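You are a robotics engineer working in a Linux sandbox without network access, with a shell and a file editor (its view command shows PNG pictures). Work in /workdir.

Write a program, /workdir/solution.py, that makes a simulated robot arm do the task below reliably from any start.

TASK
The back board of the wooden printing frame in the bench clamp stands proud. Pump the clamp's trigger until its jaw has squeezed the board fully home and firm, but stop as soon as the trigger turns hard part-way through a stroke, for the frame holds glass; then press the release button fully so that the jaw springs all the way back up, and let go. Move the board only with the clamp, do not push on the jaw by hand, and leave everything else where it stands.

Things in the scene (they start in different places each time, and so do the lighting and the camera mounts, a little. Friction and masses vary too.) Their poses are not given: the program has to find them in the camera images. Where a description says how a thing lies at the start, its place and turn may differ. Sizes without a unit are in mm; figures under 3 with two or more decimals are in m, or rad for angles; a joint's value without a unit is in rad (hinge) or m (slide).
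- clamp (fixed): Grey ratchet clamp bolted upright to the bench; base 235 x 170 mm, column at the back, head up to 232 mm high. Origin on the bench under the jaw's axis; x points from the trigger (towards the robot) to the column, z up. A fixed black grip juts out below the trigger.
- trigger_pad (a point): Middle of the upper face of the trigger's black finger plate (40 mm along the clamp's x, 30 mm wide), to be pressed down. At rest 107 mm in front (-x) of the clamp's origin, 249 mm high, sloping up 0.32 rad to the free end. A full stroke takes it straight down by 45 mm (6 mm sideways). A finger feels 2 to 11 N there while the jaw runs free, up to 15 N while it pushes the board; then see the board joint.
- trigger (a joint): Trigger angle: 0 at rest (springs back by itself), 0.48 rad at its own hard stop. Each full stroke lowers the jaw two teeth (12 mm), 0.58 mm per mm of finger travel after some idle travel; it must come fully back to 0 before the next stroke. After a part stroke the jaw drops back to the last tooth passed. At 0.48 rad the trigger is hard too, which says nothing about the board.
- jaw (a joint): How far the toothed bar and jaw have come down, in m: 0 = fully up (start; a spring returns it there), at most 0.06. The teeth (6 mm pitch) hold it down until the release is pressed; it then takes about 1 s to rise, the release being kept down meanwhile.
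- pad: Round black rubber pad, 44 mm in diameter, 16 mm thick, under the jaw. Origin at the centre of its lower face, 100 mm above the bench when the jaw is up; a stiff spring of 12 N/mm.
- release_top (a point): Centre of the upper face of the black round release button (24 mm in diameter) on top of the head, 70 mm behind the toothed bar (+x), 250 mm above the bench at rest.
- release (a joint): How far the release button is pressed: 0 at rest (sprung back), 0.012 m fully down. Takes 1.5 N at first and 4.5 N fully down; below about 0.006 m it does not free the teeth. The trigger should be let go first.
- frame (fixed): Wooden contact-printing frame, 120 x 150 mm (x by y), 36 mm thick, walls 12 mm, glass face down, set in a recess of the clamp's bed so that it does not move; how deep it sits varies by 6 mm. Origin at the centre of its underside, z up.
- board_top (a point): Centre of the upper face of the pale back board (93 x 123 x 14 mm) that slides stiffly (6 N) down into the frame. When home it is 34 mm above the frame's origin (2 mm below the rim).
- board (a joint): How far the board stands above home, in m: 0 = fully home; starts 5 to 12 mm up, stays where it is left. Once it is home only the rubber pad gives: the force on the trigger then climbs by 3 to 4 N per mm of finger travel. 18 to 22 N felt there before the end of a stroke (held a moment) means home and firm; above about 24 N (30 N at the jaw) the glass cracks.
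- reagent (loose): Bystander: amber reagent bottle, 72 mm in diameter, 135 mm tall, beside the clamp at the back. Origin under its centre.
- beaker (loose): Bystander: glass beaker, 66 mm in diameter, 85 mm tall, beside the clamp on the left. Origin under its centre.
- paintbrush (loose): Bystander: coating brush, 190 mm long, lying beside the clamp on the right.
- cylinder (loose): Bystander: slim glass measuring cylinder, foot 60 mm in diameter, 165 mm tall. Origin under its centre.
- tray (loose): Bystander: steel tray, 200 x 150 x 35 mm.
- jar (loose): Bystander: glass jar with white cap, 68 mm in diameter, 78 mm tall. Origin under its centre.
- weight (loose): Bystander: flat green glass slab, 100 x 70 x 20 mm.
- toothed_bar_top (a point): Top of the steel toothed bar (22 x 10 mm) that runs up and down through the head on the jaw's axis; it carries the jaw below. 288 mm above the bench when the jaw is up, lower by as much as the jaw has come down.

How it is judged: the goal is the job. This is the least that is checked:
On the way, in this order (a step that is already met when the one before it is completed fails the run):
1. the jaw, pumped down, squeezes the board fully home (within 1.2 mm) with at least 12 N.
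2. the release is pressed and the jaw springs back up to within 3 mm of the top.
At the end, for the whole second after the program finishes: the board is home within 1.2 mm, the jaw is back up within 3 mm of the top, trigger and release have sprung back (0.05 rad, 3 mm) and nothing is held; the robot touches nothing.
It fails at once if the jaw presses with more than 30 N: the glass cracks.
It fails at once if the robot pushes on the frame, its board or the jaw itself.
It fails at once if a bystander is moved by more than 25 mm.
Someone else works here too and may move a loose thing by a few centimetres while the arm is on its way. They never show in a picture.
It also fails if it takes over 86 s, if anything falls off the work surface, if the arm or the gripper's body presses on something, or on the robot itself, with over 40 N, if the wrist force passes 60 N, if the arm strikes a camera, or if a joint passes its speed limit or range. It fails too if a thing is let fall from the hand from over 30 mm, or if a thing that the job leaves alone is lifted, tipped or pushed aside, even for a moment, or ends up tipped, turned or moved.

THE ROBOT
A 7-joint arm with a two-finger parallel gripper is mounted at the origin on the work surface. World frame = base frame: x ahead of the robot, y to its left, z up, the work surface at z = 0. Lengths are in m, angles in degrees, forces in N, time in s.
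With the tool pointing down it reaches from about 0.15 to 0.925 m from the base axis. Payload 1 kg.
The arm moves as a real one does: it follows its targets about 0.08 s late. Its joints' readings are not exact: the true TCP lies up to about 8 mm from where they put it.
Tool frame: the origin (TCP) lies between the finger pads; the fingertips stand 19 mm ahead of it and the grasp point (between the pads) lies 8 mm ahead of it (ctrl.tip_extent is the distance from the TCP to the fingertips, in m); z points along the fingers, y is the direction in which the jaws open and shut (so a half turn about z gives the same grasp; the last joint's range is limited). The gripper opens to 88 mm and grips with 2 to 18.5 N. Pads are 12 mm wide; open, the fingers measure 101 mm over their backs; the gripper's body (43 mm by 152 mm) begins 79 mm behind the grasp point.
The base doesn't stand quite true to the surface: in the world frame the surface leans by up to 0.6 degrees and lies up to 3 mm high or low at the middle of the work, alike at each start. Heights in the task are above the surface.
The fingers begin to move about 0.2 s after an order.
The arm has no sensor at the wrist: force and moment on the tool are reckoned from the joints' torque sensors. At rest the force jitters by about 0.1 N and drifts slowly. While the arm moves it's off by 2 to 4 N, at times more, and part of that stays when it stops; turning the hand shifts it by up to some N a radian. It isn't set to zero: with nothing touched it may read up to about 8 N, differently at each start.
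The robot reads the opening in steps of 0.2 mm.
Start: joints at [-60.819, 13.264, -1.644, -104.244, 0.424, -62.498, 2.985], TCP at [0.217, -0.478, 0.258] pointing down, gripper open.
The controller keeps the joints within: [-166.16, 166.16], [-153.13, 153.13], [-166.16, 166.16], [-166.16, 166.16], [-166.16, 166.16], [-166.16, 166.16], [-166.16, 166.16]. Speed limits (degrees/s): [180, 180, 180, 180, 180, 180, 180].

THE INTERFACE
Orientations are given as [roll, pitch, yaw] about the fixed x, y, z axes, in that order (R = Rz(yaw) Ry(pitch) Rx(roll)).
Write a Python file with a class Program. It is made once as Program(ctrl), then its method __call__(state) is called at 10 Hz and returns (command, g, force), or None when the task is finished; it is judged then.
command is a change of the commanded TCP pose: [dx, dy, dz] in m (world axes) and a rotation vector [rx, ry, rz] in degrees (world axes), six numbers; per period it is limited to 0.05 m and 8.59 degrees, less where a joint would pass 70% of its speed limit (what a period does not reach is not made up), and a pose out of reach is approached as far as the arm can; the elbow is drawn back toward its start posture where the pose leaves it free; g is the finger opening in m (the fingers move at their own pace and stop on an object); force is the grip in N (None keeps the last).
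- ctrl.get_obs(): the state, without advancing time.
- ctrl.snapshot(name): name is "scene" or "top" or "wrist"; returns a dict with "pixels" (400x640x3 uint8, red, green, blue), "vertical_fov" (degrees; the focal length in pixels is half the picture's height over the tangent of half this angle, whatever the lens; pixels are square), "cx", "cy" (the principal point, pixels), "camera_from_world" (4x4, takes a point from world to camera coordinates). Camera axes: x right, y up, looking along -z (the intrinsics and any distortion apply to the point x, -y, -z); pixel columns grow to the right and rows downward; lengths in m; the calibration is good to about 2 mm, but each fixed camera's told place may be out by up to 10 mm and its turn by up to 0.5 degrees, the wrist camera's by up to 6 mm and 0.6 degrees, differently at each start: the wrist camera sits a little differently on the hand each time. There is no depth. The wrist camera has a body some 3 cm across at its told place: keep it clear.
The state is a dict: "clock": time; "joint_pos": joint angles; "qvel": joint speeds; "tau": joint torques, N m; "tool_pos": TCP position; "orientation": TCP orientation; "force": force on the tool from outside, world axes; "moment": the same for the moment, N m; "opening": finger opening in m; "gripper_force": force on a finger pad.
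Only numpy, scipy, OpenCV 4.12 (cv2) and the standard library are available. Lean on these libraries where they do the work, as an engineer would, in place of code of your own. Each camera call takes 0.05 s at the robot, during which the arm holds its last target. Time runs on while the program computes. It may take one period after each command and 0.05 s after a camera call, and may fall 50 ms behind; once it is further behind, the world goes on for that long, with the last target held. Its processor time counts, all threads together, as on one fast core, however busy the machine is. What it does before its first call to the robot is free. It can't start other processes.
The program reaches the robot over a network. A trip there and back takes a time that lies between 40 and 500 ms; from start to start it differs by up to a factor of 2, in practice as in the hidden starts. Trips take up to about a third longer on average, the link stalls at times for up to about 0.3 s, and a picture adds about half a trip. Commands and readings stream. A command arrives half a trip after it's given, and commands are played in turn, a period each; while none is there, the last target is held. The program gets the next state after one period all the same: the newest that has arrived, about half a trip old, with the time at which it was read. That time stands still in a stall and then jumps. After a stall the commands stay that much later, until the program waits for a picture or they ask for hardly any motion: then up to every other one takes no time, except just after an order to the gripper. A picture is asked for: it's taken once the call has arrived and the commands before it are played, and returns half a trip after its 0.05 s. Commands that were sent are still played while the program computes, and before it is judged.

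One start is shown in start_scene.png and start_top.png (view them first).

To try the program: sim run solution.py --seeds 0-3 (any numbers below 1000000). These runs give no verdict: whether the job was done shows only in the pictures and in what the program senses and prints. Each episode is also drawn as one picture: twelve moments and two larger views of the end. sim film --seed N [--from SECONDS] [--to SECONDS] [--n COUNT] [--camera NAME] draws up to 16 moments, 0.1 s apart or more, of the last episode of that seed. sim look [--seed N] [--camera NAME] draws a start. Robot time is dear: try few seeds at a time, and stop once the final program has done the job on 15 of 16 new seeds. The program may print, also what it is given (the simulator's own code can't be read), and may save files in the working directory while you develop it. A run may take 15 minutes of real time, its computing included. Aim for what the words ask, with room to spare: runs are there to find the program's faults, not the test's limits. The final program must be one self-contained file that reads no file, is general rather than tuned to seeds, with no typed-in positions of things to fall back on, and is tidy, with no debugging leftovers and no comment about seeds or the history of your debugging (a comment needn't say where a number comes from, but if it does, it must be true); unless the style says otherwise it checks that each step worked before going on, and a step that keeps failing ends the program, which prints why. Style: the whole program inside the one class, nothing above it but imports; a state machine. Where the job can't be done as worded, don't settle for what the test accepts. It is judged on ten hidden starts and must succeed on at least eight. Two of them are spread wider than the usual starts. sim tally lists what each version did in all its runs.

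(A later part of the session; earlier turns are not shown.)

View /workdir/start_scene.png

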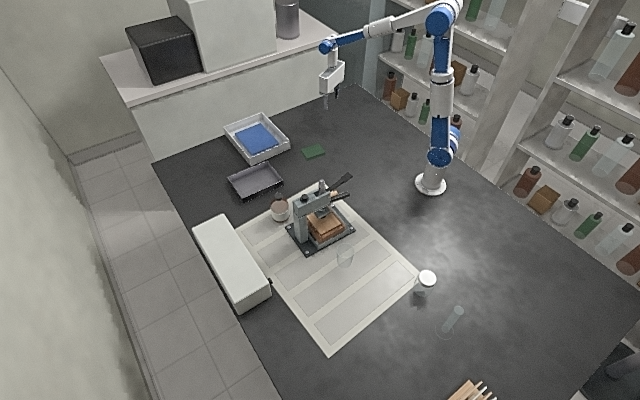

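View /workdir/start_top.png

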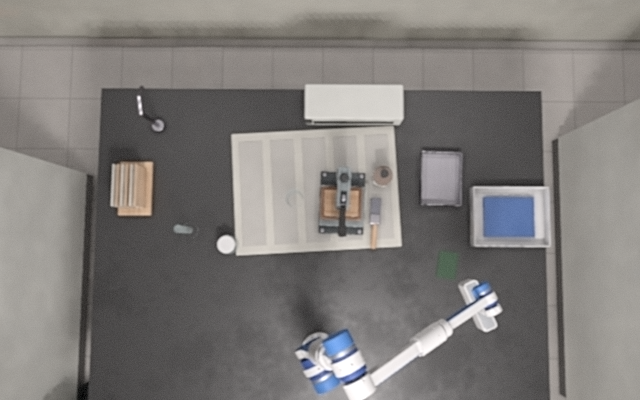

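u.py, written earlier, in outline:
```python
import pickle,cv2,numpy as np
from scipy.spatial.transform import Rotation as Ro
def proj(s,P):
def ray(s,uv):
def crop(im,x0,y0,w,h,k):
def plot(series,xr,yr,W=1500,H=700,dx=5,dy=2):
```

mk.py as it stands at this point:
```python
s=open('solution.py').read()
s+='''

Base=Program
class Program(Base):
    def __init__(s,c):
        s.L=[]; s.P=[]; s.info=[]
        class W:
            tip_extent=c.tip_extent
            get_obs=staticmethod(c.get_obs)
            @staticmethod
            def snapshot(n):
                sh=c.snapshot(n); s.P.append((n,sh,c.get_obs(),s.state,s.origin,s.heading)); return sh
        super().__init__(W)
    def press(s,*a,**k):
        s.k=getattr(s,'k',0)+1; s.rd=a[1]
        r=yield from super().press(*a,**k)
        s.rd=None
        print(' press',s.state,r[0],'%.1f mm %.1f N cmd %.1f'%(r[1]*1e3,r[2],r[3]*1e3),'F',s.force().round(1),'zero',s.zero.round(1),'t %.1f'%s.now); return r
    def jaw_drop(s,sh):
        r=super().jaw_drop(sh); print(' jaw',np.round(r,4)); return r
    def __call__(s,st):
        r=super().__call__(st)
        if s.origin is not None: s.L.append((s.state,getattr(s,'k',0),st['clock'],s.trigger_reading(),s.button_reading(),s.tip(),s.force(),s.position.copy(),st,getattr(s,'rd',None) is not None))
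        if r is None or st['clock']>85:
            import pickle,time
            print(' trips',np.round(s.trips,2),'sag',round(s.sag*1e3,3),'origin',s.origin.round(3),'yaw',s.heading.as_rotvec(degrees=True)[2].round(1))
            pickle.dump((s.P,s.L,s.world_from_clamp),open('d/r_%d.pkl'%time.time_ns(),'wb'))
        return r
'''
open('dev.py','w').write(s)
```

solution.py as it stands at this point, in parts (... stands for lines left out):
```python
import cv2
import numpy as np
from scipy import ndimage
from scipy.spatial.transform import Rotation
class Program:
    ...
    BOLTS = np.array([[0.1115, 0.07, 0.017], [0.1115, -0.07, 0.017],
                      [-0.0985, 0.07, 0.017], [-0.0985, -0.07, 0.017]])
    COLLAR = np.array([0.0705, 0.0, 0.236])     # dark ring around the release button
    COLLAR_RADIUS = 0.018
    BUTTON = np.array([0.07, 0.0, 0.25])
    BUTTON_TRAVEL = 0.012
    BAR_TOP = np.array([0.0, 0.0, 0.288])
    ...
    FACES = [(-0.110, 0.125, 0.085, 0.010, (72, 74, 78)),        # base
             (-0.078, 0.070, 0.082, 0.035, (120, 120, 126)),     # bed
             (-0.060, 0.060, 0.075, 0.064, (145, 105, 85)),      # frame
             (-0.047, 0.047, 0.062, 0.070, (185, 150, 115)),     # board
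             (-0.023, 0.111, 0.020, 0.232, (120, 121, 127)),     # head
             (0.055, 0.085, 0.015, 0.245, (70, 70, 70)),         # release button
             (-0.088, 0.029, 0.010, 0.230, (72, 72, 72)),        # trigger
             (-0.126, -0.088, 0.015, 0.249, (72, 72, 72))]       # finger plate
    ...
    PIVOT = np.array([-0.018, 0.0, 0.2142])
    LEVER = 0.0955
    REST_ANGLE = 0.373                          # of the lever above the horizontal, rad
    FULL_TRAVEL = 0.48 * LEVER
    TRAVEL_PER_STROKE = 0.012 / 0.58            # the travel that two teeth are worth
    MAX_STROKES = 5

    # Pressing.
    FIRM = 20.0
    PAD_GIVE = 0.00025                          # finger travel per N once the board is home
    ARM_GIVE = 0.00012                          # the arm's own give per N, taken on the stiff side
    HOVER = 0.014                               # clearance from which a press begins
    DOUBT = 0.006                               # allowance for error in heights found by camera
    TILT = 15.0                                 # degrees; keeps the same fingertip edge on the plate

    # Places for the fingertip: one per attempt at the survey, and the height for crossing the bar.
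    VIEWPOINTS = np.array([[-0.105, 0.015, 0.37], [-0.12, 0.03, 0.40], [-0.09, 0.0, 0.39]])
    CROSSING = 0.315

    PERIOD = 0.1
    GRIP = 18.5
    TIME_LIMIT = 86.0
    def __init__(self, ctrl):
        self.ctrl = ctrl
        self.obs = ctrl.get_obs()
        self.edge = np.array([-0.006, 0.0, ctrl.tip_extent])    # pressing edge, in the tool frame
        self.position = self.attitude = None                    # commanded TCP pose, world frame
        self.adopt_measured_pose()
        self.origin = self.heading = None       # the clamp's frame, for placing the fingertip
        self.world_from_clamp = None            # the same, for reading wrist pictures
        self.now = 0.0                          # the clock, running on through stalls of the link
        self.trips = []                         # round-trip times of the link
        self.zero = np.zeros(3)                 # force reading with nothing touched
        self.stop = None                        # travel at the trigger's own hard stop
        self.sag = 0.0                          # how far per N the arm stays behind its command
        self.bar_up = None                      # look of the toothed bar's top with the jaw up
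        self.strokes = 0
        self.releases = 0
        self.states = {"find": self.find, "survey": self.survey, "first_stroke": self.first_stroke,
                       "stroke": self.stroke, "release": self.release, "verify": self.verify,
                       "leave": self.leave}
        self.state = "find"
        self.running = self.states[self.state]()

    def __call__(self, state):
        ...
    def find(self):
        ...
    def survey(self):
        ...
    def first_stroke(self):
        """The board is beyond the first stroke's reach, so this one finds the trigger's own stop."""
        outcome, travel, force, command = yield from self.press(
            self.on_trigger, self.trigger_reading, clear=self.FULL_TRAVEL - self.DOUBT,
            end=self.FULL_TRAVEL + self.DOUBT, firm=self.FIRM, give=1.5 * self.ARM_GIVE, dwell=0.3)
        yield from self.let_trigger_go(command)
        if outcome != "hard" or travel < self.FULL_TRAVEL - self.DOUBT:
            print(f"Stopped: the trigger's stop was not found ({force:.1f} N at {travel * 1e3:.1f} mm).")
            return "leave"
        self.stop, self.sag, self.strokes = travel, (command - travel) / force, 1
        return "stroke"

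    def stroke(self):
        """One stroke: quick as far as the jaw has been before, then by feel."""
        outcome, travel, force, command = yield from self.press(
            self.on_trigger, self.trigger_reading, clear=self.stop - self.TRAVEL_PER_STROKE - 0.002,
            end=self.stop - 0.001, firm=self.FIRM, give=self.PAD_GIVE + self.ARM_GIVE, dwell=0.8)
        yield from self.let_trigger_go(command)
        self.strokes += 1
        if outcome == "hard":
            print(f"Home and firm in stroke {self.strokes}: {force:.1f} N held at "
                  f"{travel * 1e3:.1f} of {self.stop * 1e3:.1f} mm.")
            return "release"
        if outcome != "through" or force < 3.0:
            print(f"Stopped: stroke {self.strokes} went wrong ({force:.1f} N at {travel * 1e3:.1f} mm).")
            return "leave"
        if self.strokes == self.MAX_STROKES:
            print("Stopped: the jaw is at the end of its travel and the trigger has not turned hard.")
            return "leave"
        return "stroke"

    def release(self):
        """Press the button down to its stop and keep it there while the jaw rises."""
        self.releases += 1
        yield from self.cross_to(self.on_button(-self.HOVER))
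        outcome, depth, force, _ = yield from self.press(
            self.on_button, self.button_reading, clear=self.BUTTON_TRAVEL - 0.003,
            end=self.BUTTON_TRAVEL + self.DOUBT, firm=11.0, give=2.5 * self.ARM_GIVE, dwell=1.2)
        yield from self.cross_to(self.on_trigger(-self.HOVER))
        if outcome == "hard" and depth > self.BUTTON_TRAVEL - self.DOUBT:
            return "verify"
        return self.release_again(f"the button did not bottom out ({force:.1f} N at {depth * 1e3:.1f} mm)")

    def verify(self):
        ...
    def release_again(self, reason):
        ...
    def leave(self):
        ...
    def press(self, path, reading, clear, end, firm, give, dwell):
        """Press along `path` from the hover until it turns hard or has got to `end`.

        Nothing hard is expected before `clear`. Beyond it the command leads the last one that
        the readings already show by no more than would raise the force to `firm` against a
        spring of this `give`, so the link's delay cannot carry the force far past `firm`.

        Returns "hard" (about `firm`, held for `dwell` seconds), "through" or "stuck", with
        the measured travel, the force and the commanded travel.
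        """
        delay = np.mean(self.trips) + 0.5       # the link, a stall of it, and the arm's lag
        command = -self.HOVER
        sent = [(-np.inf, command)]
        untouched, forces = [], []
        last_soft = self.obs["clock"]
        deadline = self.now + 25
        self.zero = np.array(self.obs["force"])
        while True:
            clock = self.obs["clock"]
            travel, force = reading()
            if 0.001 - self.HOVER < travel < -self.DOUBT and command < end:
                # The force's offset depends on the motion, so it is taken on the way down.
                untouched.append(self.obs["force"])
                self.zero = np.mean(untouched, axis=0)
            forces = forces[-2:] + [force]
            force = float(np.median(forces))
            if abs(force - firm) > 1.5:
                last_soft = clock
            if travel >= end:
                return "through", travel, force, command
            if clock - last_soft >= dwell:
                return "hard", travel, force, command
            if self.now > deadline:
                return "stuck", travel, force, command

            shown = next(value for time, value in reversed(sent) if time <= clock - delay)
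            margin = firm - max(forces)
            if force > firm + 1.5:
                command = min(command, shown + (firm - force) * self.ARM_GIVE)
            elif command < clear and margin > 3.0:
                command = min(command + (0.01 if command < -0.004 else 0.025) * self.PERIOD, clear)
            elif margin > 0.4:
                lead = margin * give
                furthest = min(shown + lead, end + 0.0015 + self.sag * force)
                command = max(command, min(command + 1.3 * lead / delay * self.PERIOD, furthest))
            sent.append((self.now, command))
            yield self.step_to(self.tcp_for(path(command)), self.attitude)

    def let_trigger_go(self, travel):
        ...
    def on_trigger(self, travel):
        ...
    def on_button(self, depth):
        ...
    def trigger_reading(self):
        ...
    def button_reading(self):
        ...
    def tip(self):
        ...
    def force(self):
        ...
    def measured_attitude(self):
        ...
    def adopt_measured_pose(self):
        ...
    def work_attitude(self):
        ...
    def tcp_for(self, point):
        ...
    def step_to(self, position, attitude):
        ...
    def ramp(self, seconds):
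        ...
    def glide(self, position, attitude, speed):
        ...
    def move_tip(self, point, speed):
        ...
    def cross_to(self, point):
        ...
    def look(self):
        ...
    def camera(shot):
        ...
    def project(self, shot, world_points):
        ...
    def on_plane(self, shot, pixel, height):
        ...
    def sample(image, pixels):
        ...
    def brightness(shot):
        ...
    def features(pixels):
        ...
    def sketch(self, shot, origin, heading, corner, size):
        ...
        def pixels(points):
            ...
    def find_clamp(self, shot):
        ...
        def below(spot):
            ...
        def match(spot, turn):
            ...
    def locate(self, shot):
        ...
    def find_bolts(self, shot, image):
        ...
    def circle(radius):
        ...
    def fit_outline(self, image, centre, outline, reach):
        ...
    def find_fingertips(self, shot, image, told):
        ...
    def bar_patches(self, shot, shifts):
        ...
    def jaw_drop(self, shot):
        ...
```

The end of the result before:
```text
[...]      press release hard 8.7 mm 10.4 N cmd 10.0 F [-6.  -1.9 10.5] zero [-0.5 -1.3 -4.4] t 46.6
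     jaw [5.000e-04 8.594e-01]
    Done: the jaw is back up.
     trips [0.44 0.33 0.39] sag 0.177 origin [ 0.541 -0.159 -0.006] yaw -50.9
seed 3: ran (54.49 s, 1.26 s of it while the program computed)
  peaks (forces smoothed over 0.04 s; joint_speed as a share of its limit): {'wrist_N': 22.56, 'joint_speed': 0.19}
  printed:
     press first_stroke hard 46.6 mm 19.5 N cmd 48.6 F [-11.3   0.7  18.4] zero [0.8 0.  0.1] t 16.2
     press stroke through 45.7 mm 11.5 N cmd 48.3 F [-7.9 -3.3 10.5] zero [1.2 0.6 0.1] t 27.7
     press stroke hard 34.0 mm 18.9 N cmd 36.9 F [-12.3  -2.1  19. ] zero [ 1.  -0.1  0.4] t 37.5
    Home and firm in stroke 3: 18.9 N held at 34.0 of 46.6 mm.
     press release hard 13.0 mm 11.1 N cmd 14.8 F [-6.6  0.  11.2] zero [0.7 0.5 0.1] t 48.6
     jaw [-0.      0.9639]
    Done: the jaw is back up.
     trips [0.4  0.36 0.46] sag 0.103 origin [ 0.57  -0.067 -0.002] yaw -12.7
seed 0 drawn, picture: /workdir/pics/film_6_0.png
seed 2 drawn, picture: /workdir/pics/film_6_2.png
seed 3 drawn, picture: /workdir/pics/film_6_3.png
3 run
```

```bash
cd /workdir; cat > v.py <<'E'
from u import *
import glob,sys
from solution import Program
fs=sorted(glob.glob('d/r_*.pkl'))[-int(sys.argv[1]):]
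rows=[];pics=[]
for f in fs:
    P,L,wc=pickle.load(open(f,'rb'))
    S=[]
    for k in sorted({a[1] for a in L}-{0}):
        l=[a for a in L if a[1]==k and a[9]]; j=4 if l[0][0]=='release' else 3
        S.append(([a[j][0]*1e3 for a in l],[a[j][1] for a in l]))
    rows.append(plot(S,(-15,52),(-2,24),W=800,H=330))
    W=[p for p in P if p[0]=='wrist']
    p=Program.__new__(Program); p.ctrl=type('C',(),{'tip_extent':.019}); p.edge=np.array([-.006,0,.019])
    n,sh,p.obs,_,p.origin,p.heading=W[0]
    im=p.brightness(sh); b,bc=p.find_bolts(sh,im); told=p.obs['tool_pos']+p.measured_attitude().apply(p.edge*[-1,1,1]); sn=p.find_fingertips(sh,im,told)
    M=np.linalg.inv(sh['camera_from_world']); R=p.measured_attitude()
    print('cam',R.inv().apply(M[:3,3]-p.obs['tool_pos'])*1e3,'f',round(sh['vertical_fov'],2),'tip',R.inv().apply(sn-told)*1e3,'bolt',round(bc,2),'lean',Ro.from_matrix(wc[:3,:3]).as_euler('ZYX',degrees=True)[1:],'n',len(W))
    a=cv2.resize(sh['pixels'][...,::-1],None,fx=2,fy=2,interpolation=cv2.INTER_CUBIC)
    q=np.vstack([p.project(sh,np.vstack([p.BOLTS,p.COLLAR,p.BAR_TOP,p.on_trigger(0)])@wc[:3,:3].T+wc[:3,3]),p.project(sh,sn)])
    for c in q: cv2.circle(a,np.round(c*2+.5).astype(int).tolist(),1,(0,0,255),-1)
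    pics.append(np.hstack([a[40:580,490:790],np.vstack([crop(w[1]['pixels'],240,10,90,90,3) for w in W[-2:]])]))
def grid(r,n):
    r=r+[np.zeros_like(r[0])]*(-len(r)%n); return np.vstack([np.hstack(r[i:i+n]) for i in range(0,len(r),n)])
cv2.imwrite('m.png',grid(rows,2)); cv2.imwrite('m2.png',grid(pics,3))
E
python3 v.py 3
```

View /workdir/m.png

View /workdir/m2.png

View /workdir/pics/film_6_2.png

```text
cam [  69.3779   11.5726 -128.5077] f 69.47 tip [-5.28   -0.0445 -2.5036] bolt 0.6 lean [ 0.1062 -0.399 ] n 3
cam [  69.331    11.5325 -128.4792] f 69.47 tip [-3.3706 -0.9039 -1.6185] bolt 0.49 lean [0.5638 0.0745] n 3
cam [  69.3858   11.5723 -128.5344] f 69.47 tip [-4.8533  1.8714 -2.1532] bolt 0.61 lean [0.363  0.3028] n 3
```

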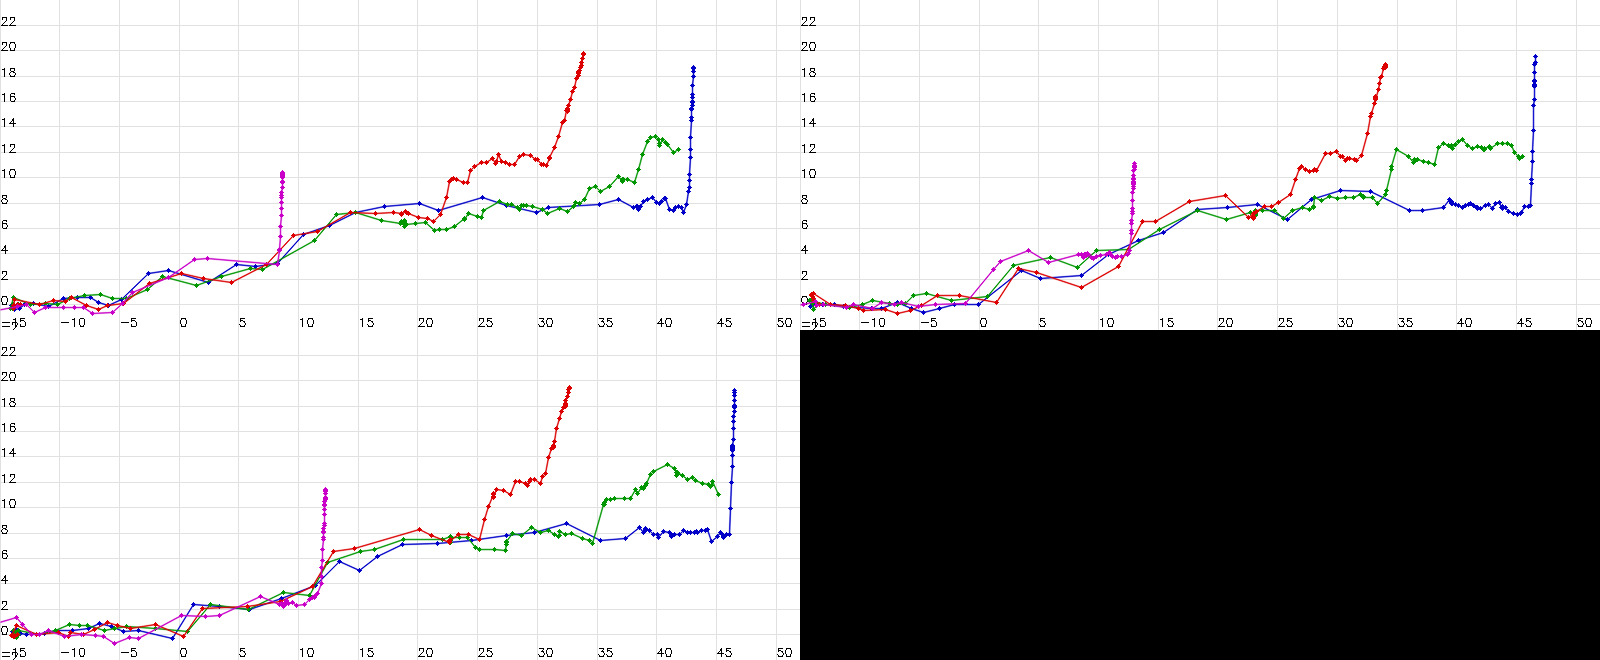

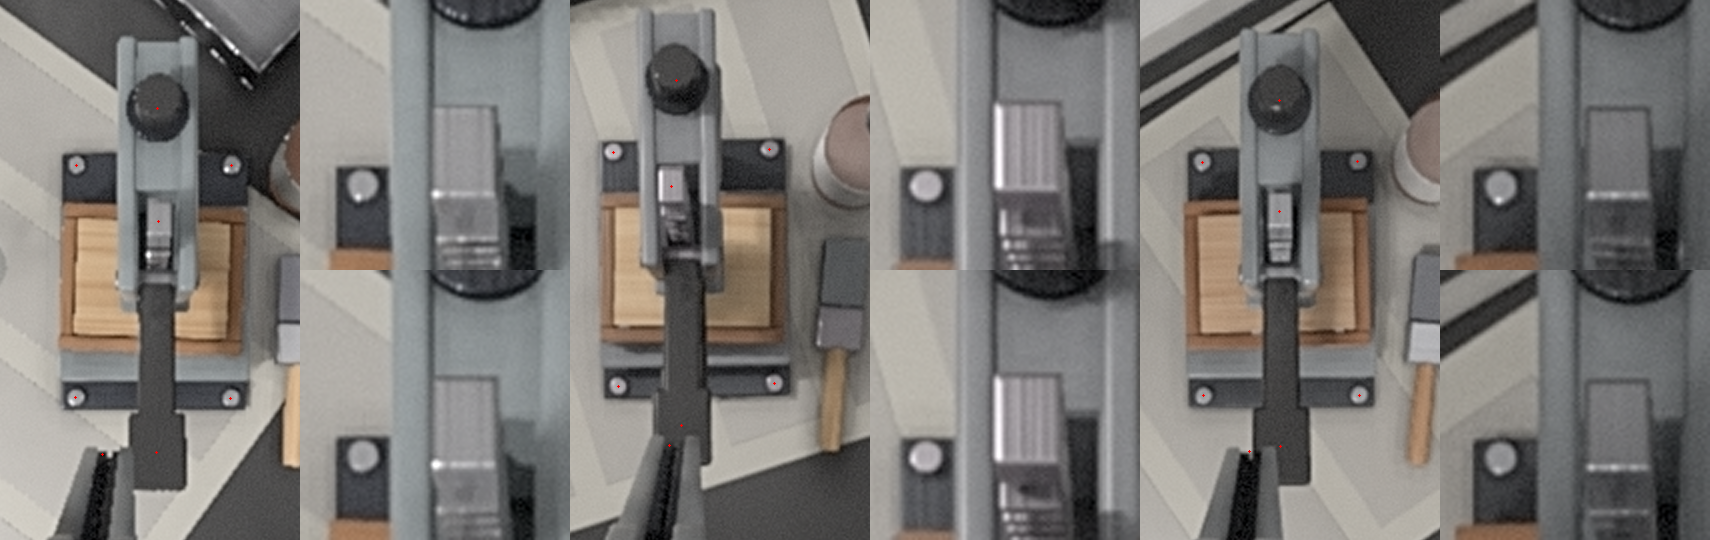

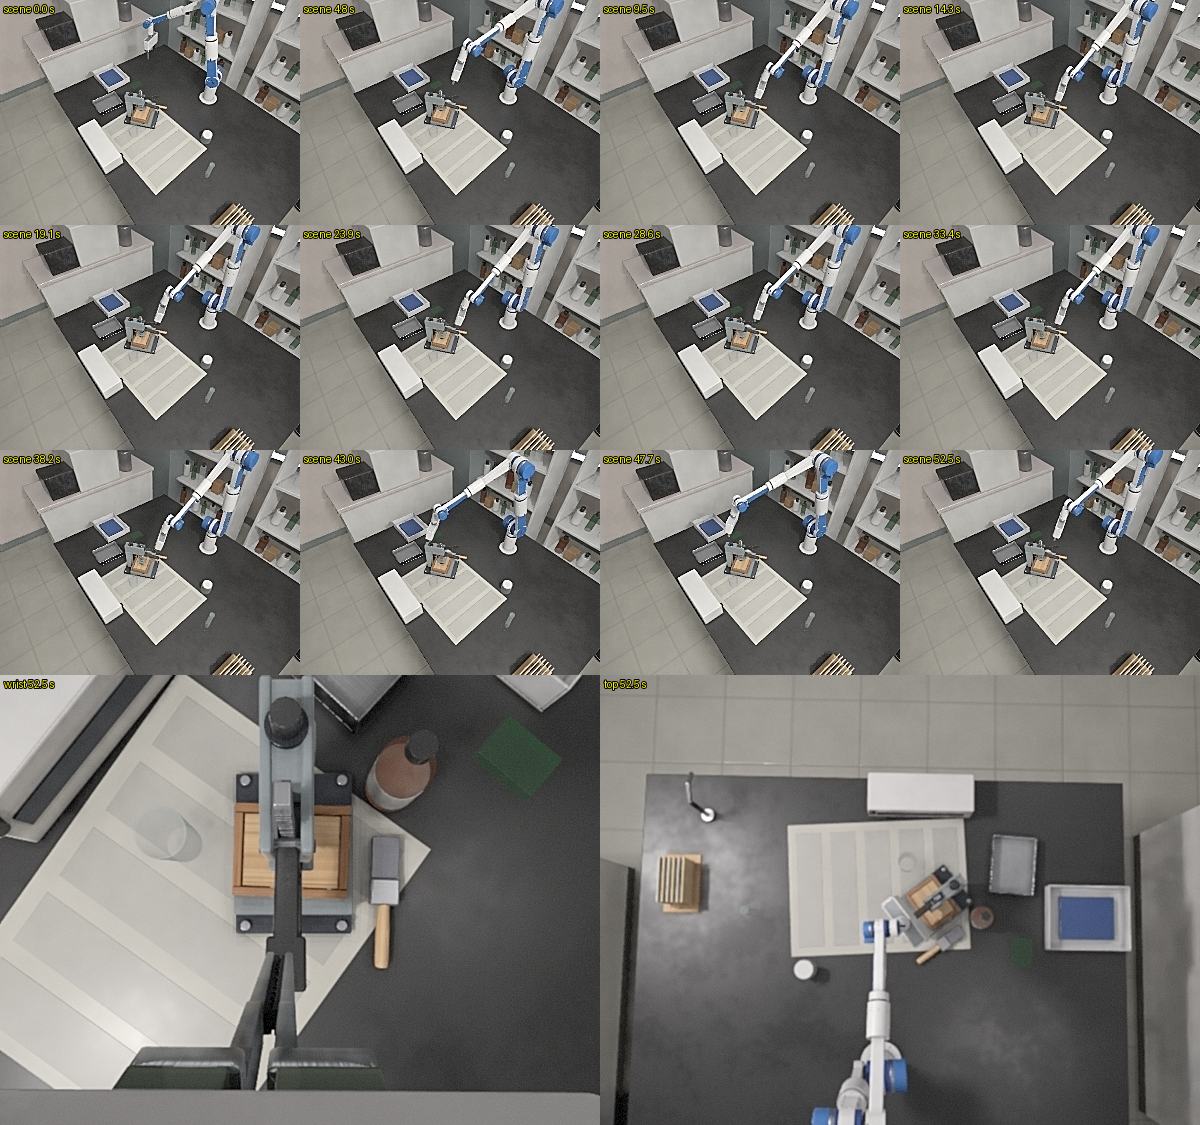

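```bash
cd /workdir; python3 - <<'E'
s=open('solution.py').read()
def R(a,b):
    global s
    assert s.count(a)==1,a; s=s.replace(a,b)
R("HOVER = 0.014 ","HOVER = 0.016 "); R("DOUBT = 0.006 ","DOUBT = 0.008 ")
R("        self.stop = None                        # travel at the trigger's own hard stop\n","")
R('''this one finds the trigger's own stop."""''','''this one ends on the trigger's own stop.

        Where that stop is felt corrects the clamp's height.
        """''')
R('''        self.stop, self.sag, self.strokes = travel, (command - travel) / force, 1
''','''        self.origin[2] -= travel - self.FULL_TRAVEL
        self.sag, self.strokes = (command - travel) / force, 1
        yield from self.move_tip(self.on_trigger(-self.HOVER), 0.05)
''')
R('''            self.on_trigger, self.trigger_reading, clear=self.stop - self.TRAVEL_PER_STROKE - 0.002,
            end=self.stop - 0.001, firm=self.FIRM, give=self.PAD_GIVE + self.ARM_GIVE, dwell=0.8)''',
'''            self.on_trigger, self.trigger_reading,
            clear=self.FULL_TRAVEL - self.TRAVEL_PER_STROKE - 0.002, end=self.FULL_TRAVEL - 0.001,
            firm=self.FIRM, give=self.PAD_GIVE + self.ARM_GIVE, dwell=0.8)''')
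R("{self.stop * 1e3:.1f}","{self.FULL_TRAVEL * 1e3:.1f}")
R("depth > self.BUTTON_TRAVEL - self.DOUBT","depth > self.BUTTON_TRAVEL - 0.003")
R("clear=self.BUTTON_TRAVEL - 0.003","clear=self.BUTTON_TRAVEL - 0.001")
R("if 0.001 - self.HOVER < travel < -self.DOUBT and command < end:","if 0.001 - self.HOVER < travel < -self.DOUBT:")
R("if abs(force - firm) > 1.5:\n                last_soft = clock","if abs(force - firm) > 1.5:\n                last_off = clock")
s=s.replace("last_soft","last_off")
R('''        last_off = self.obs["clock"]\n''','''        last_off = self.obs["clock"]            # when the force was last away from `firm`\n''')
open('solution.py','w').write(s)
E
cat > t2.py <<'E'
from u import *
from solution import Program
P,L=pickle.load(open('d/p2.pkl','rb'))
p=Program.__new__(Program); p.ctrl=type('C',(),{'tip_extent':.019}); p.edge=np.array([-.006,0,.019])
_,p.origin,p.heading=p.find_clamp(P[0][1]); p.obs=P[1][2]; print(p.locate(P[1][1]))
p.bar_up=p.bar_patches(P[2][1],np.zeros((1,3)))[0]
for i in (2,3,4,5,6,8): print(i,p.jaw_drop(P[i][1]),p.bar_patches(P[i][1],np.zeros((1,3)))@p.bar_up)
E
python3 t2.py; python3 mk.py; sim run dev.py --seeds 7,12,17,23; python3 v.py 4
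```

View /workdir/m.png

View /workdir/m2.png

```text
True
2 (np.float64(-0.0), np.float32(1.0)) [1.]
3 (np.float64(0.010999999999999996), np.float32(0.7976823)) [-0.0388]
4 (np.float64(0.0225), np.float32(0.54788077)) [-0.0251]
5 (np.float64(0.027499999999999997), np.float32(0.46018168)) [0.1086]
6 (np.float64(0.027999999999999997), np.float32(0.4673033)) [0.0864]
8 (np.float64(-0.0), np.float32(0.9450687)) [0.9451]
seed 7: ran (55.11 s, 1.27 s of it while the program computed)
  peaks (forces smoothed over 0.04 s; joint_speed as a share of its limit): {'wrist_N': 22.38, 'joint_speed': 0.19}
  printed:
     press first_stroke hard 47.2 mm 19.3 N cmd 49.8 F [-10.7  -0.   18.2] zero [-1.4 -3.1  0.4] t 18.0
     press stroke through 45.0 mm 11.7 N cmd 47.5 F [-5.5 -0.6 11. ] zero [-2.1 -2.5  0.9] t 28.6
     press stroke hard 37.8 mm 19.1 N cmd 41.4 F [-11.7  -1.6  18.8] zero [-1.7 -2.2  0.2] t 39.7
    Home and firm in stroke 3: 19.1 N held at 37.8 of 45.8 mm.
     press release hard 12.0 mm 11.4 N cmd 14.2 F [-8.2  0.2 11.4] zero [-1.6 -2.6  0.8] t 49.5
     jaw [-0.    0.97]
    Done: the jaw is back up.
     trips [0.3  0.29 0.27] sag 0.138 origin [ 0.628  0.122 -0.004] yaw 5.1
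seed 12: ran (55.24 s, 1.21 s of it while the program computed)
  peaks (forces smoothed over 0.04 s; joint_speed as a share of its limit): {'wrist_N': 22.42, 'joint_speed': 0.19}
  printed:
     press first_stroke hard 48.9 mm 19.9 N cmd 50.1 F [-13.4  -0.   18.5] zero [ 2.8  4.1 -1.1] t 18.1
     press stroke through 45.0 mm 12.0 N cmd 47.0 F [-6.6 -2.3 11.2] zero [ 3.   3.9 -1.1] t 30.2
     press stroke hard 31.4 mm 19.5 N cmd 34.0 F [-11.9  -3.5  20. ] zero [ 3.2  3.9 -1.3] t 39.8
    Home and firm in stroke 3: 19.5 N held at 31.4 of 45.8 mm.
     press release hard 12.7 mm 12.0 N cmd 14.0 F [-6.9  0.4 12.1] zero [ 2.9  3.8 -1. ] t 49.4
     jaw [-0.      0.9617]
    Done: the jaw is back up.
     trips [0.33 0.33 0.37] sag 0.063 origin [ 0.515  0.2   -0.004] yaw 13.4
seed 17: ran (60.32 s, 1.24 s of it while the program computed)
  peaks (forces smoothed over 0.04 s; joint_speed as a share of its limit): {'wrist_N': 23.03, 'joint_speed': 0.19}
  printed:
     press first_stroke hard 50.4 mm 19.5 N cmd 51.6 F [-14.6  -0.5  17.9] zero [ 4.1 -0.3 -0.9] t 19.4
     press stroke through 44.9 mm 11.7 N cmd 46.6 F [-5.  -4.9 11.2] zero [ 3.7 -0.  -1.4] t 32.0
     press stroke hard 33.8 mm 19.0 N cmd 36.7 F [-11.8  -4.1  19.4] zero [ 3.8  0.  -2. ] t 44.0
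    Home and firm in stroke 3: 19.0 N held at 33.8 of 45.8 mm.
     press release hard 12.1 mm 11.6 N cmd 14.0 F [-7.  -0.1 11.6] zero [ 3.9 -0.1 -1.1] t 54.3
     jaw [-0.      0.9091]
    Done: the jaw is back up.
     trips [0.48 0.47 0.48] sag 0.06 origin [ 0.518 -0.139 -0.003] yaw -28.0
seed 23: stopped at 86.00 s: out of time (86.0 s, 1.3 s of it while the program computed)
  peaks (forces smoothed over 0.04 s; joint_speed as a share of its limit): {'wrist_N': 22.77, 'joint_speed': 0.19}
  printed:
     press first_stroke hard 53.2 mm 20.0 N cmd 54.2 F [-14.3  -4.6  17.6] zero [-6.2  6.  -0. ] t 21.9
     press stroke through 45.0 mm 12.6 N cmd 47.0 F [-8.1 -6.  11.8] zero [-6.5  5.4  0.6] t 33.6
     press stroke hard 36.8 mm 19.4 N cmd 39.0 F [-10.5  -7.2  19.3] zero [-6.9  5.  -0.9] t 45.9
    Home and firm in stroke 3: 19.4 N held at 36.8 of 45.8 mm.
     press release through 20.0 mm 9.2 N cmd 21.9 F [ 2.6 -0.4  9.3] zero [-7.   5.6 -0.2] t 59.5
    Pressing the release again: the button did not bottom out (9.2 N at 20.0 mm).
     trips [0.31 0.37 0.38] sag 0.047 origin [ 0.546  0.03  -0.002] yaw -26.1
     trips [0.31 0.37 0.38] sag 0.047 origin [ 0.546  0.03  -0.002] yaw -26.1
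     trips [0.31 0.37 0.38] sag 0.047 origin [ 0.546  0.03  -0.002] yaw -26.1
     trips [0.31 0.37 0.38] sag 0.047 origin [ 0.546  0.03  -0.002] yaw -26.1
     trips [0.31 0.37 0.38] sag 0.047 origin [ 0.546  0.03  -0.002] yaw -26.1
     trips [0.31 0.37 0.38] sag 0.047 origin [ 0.546  0.03  -0.002] yaw -26.1
     trips [0.31 0.37 0.38] sag 0.047 origin [ 0.546  0.03  -0.002] yaw -26.1
     trips [0.31 0.37 0.38] sag 0.047 origin [ 0.546  0.03  -0.002] yaw -26.1
seed 7 drawn, picture: /workdir/pics/film_10_7.png
seed 12 drawn, picture: /workdir/pics/film_10_12.png
seed 17 drawn, picture: /workdir/pics/film_10_17.png
seed 23 drawn, picture: /workdir/pics/film_10_23.png
4 run
cam [  69.3524   11.5433 -128.5543] f 69.47 tip [13.4087 -6.4806  3.6563] bolt 0.49 lean [ 2.076  -1.4465] n 3
cam [  69.3524   11.5433 -128.5543] f 69.47 tip [13.4087 -6.4806  3.6563] bolt 0.49 lean [ 2.076  -1.4465] n 3
cam [  69.3524   11.5433 -128.5543] f 69.47 tip [13.4087 -6.4806  3.6563] bolt 0.49 lean [ 2.076  -1.4465] n 3
cam [  69.3524   11.5433 -128.5543] f 69.47 tip [13.4087 -6.4806  3.6563] bolt 0.49 lean [ 2.076  -1.4465] n 3
```

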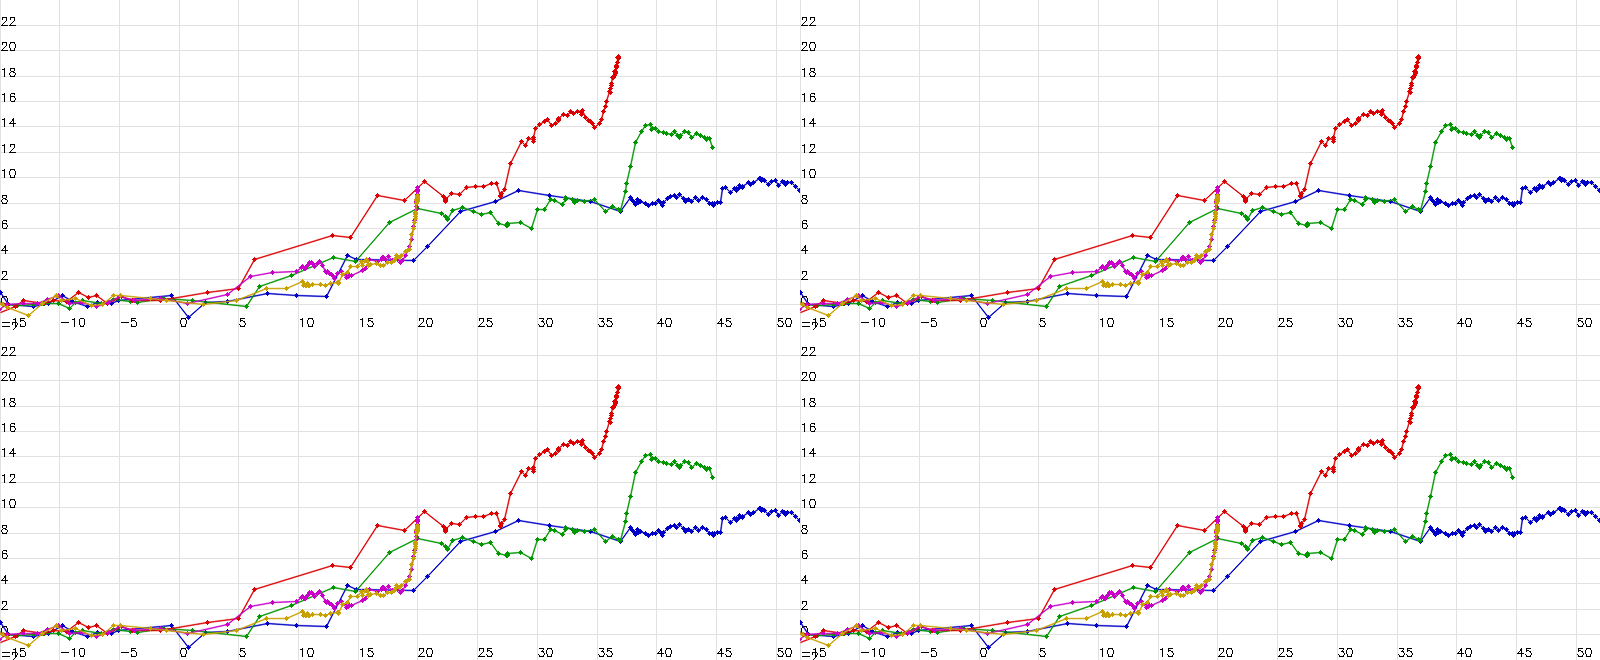

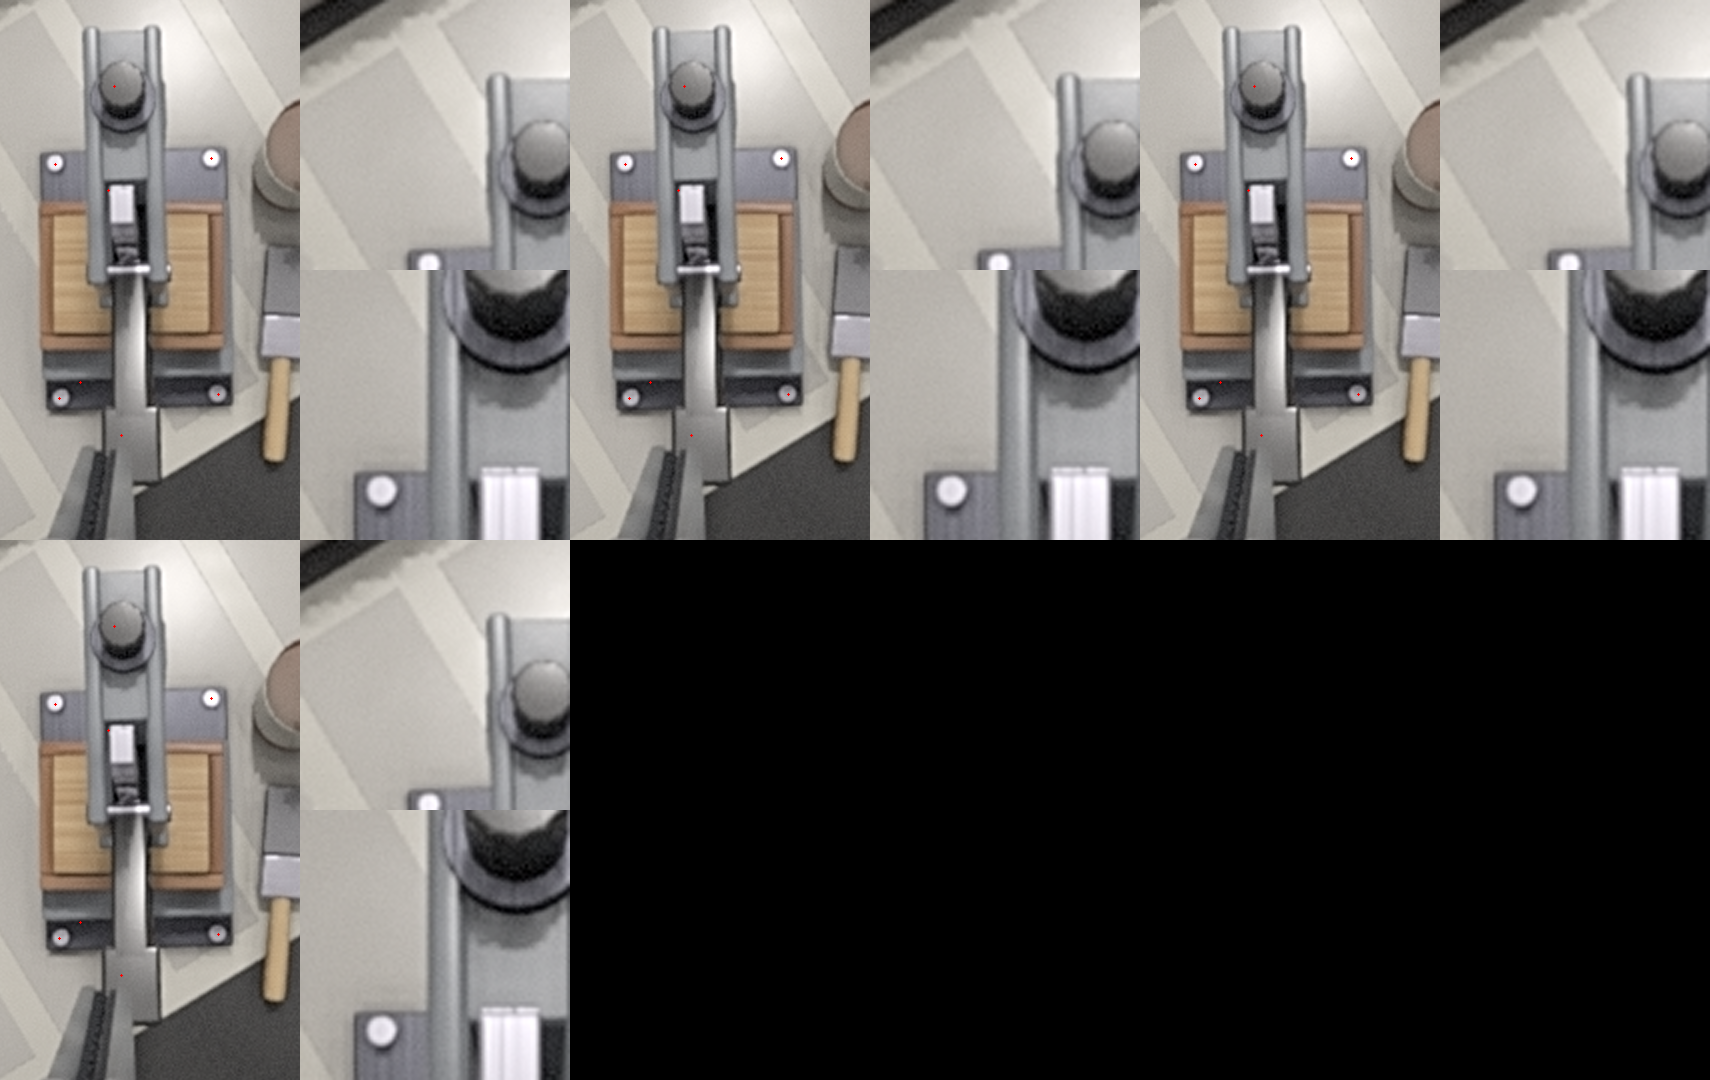

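```bash
cd /workdir; ls d/r_*.pkl | tail -n +8 | head -n -0 | xargs -r rm; ls d; python3 -c "
from u import *
import glob
cols=[]
for f in sorted(glob.glob('d/r_*.pkl')):
    P,L,wc=pickle.load(open(f,'rb'))
    W=[p for p in P if p[0]=='wrist']; print(len(W),[p[3] for p in W])
    cols.append(np.vstack([crop(W[0][1]['pixels'],280,10,75,90,3),crop(W[0][1]['pixels'],250,220,75,170,3),crop(W[1][1]['pixels'],250,220,75,170,3)]))
cv2.imwrite('m.png',np.hstack(cols))"
```

View /workdir/m.png

```text
p1.pkl
p2.pkl
r_1799225165836060084.pkl
r_1799225167489424974.pkl
r_1799225168371586603.pkl
r_1799225309376396182.pkl
r_1799225310221433232.pkl
r_1799225318324979881.pkl
r_1799225352443646480.pkl
s0_1799224010519856991.pkl
3 ['survey', 'survey', 'verify']
3 ['survey', 'survey', 'verify']
3 ['survey', 'survey', 'verify']
3 ['survey', 'survey', 'verify']
3 ['survey', 'survey', 'verify']
3 ['survey', 'survey', 'verify']
3 ['survey', 'survey', 'survey']
```

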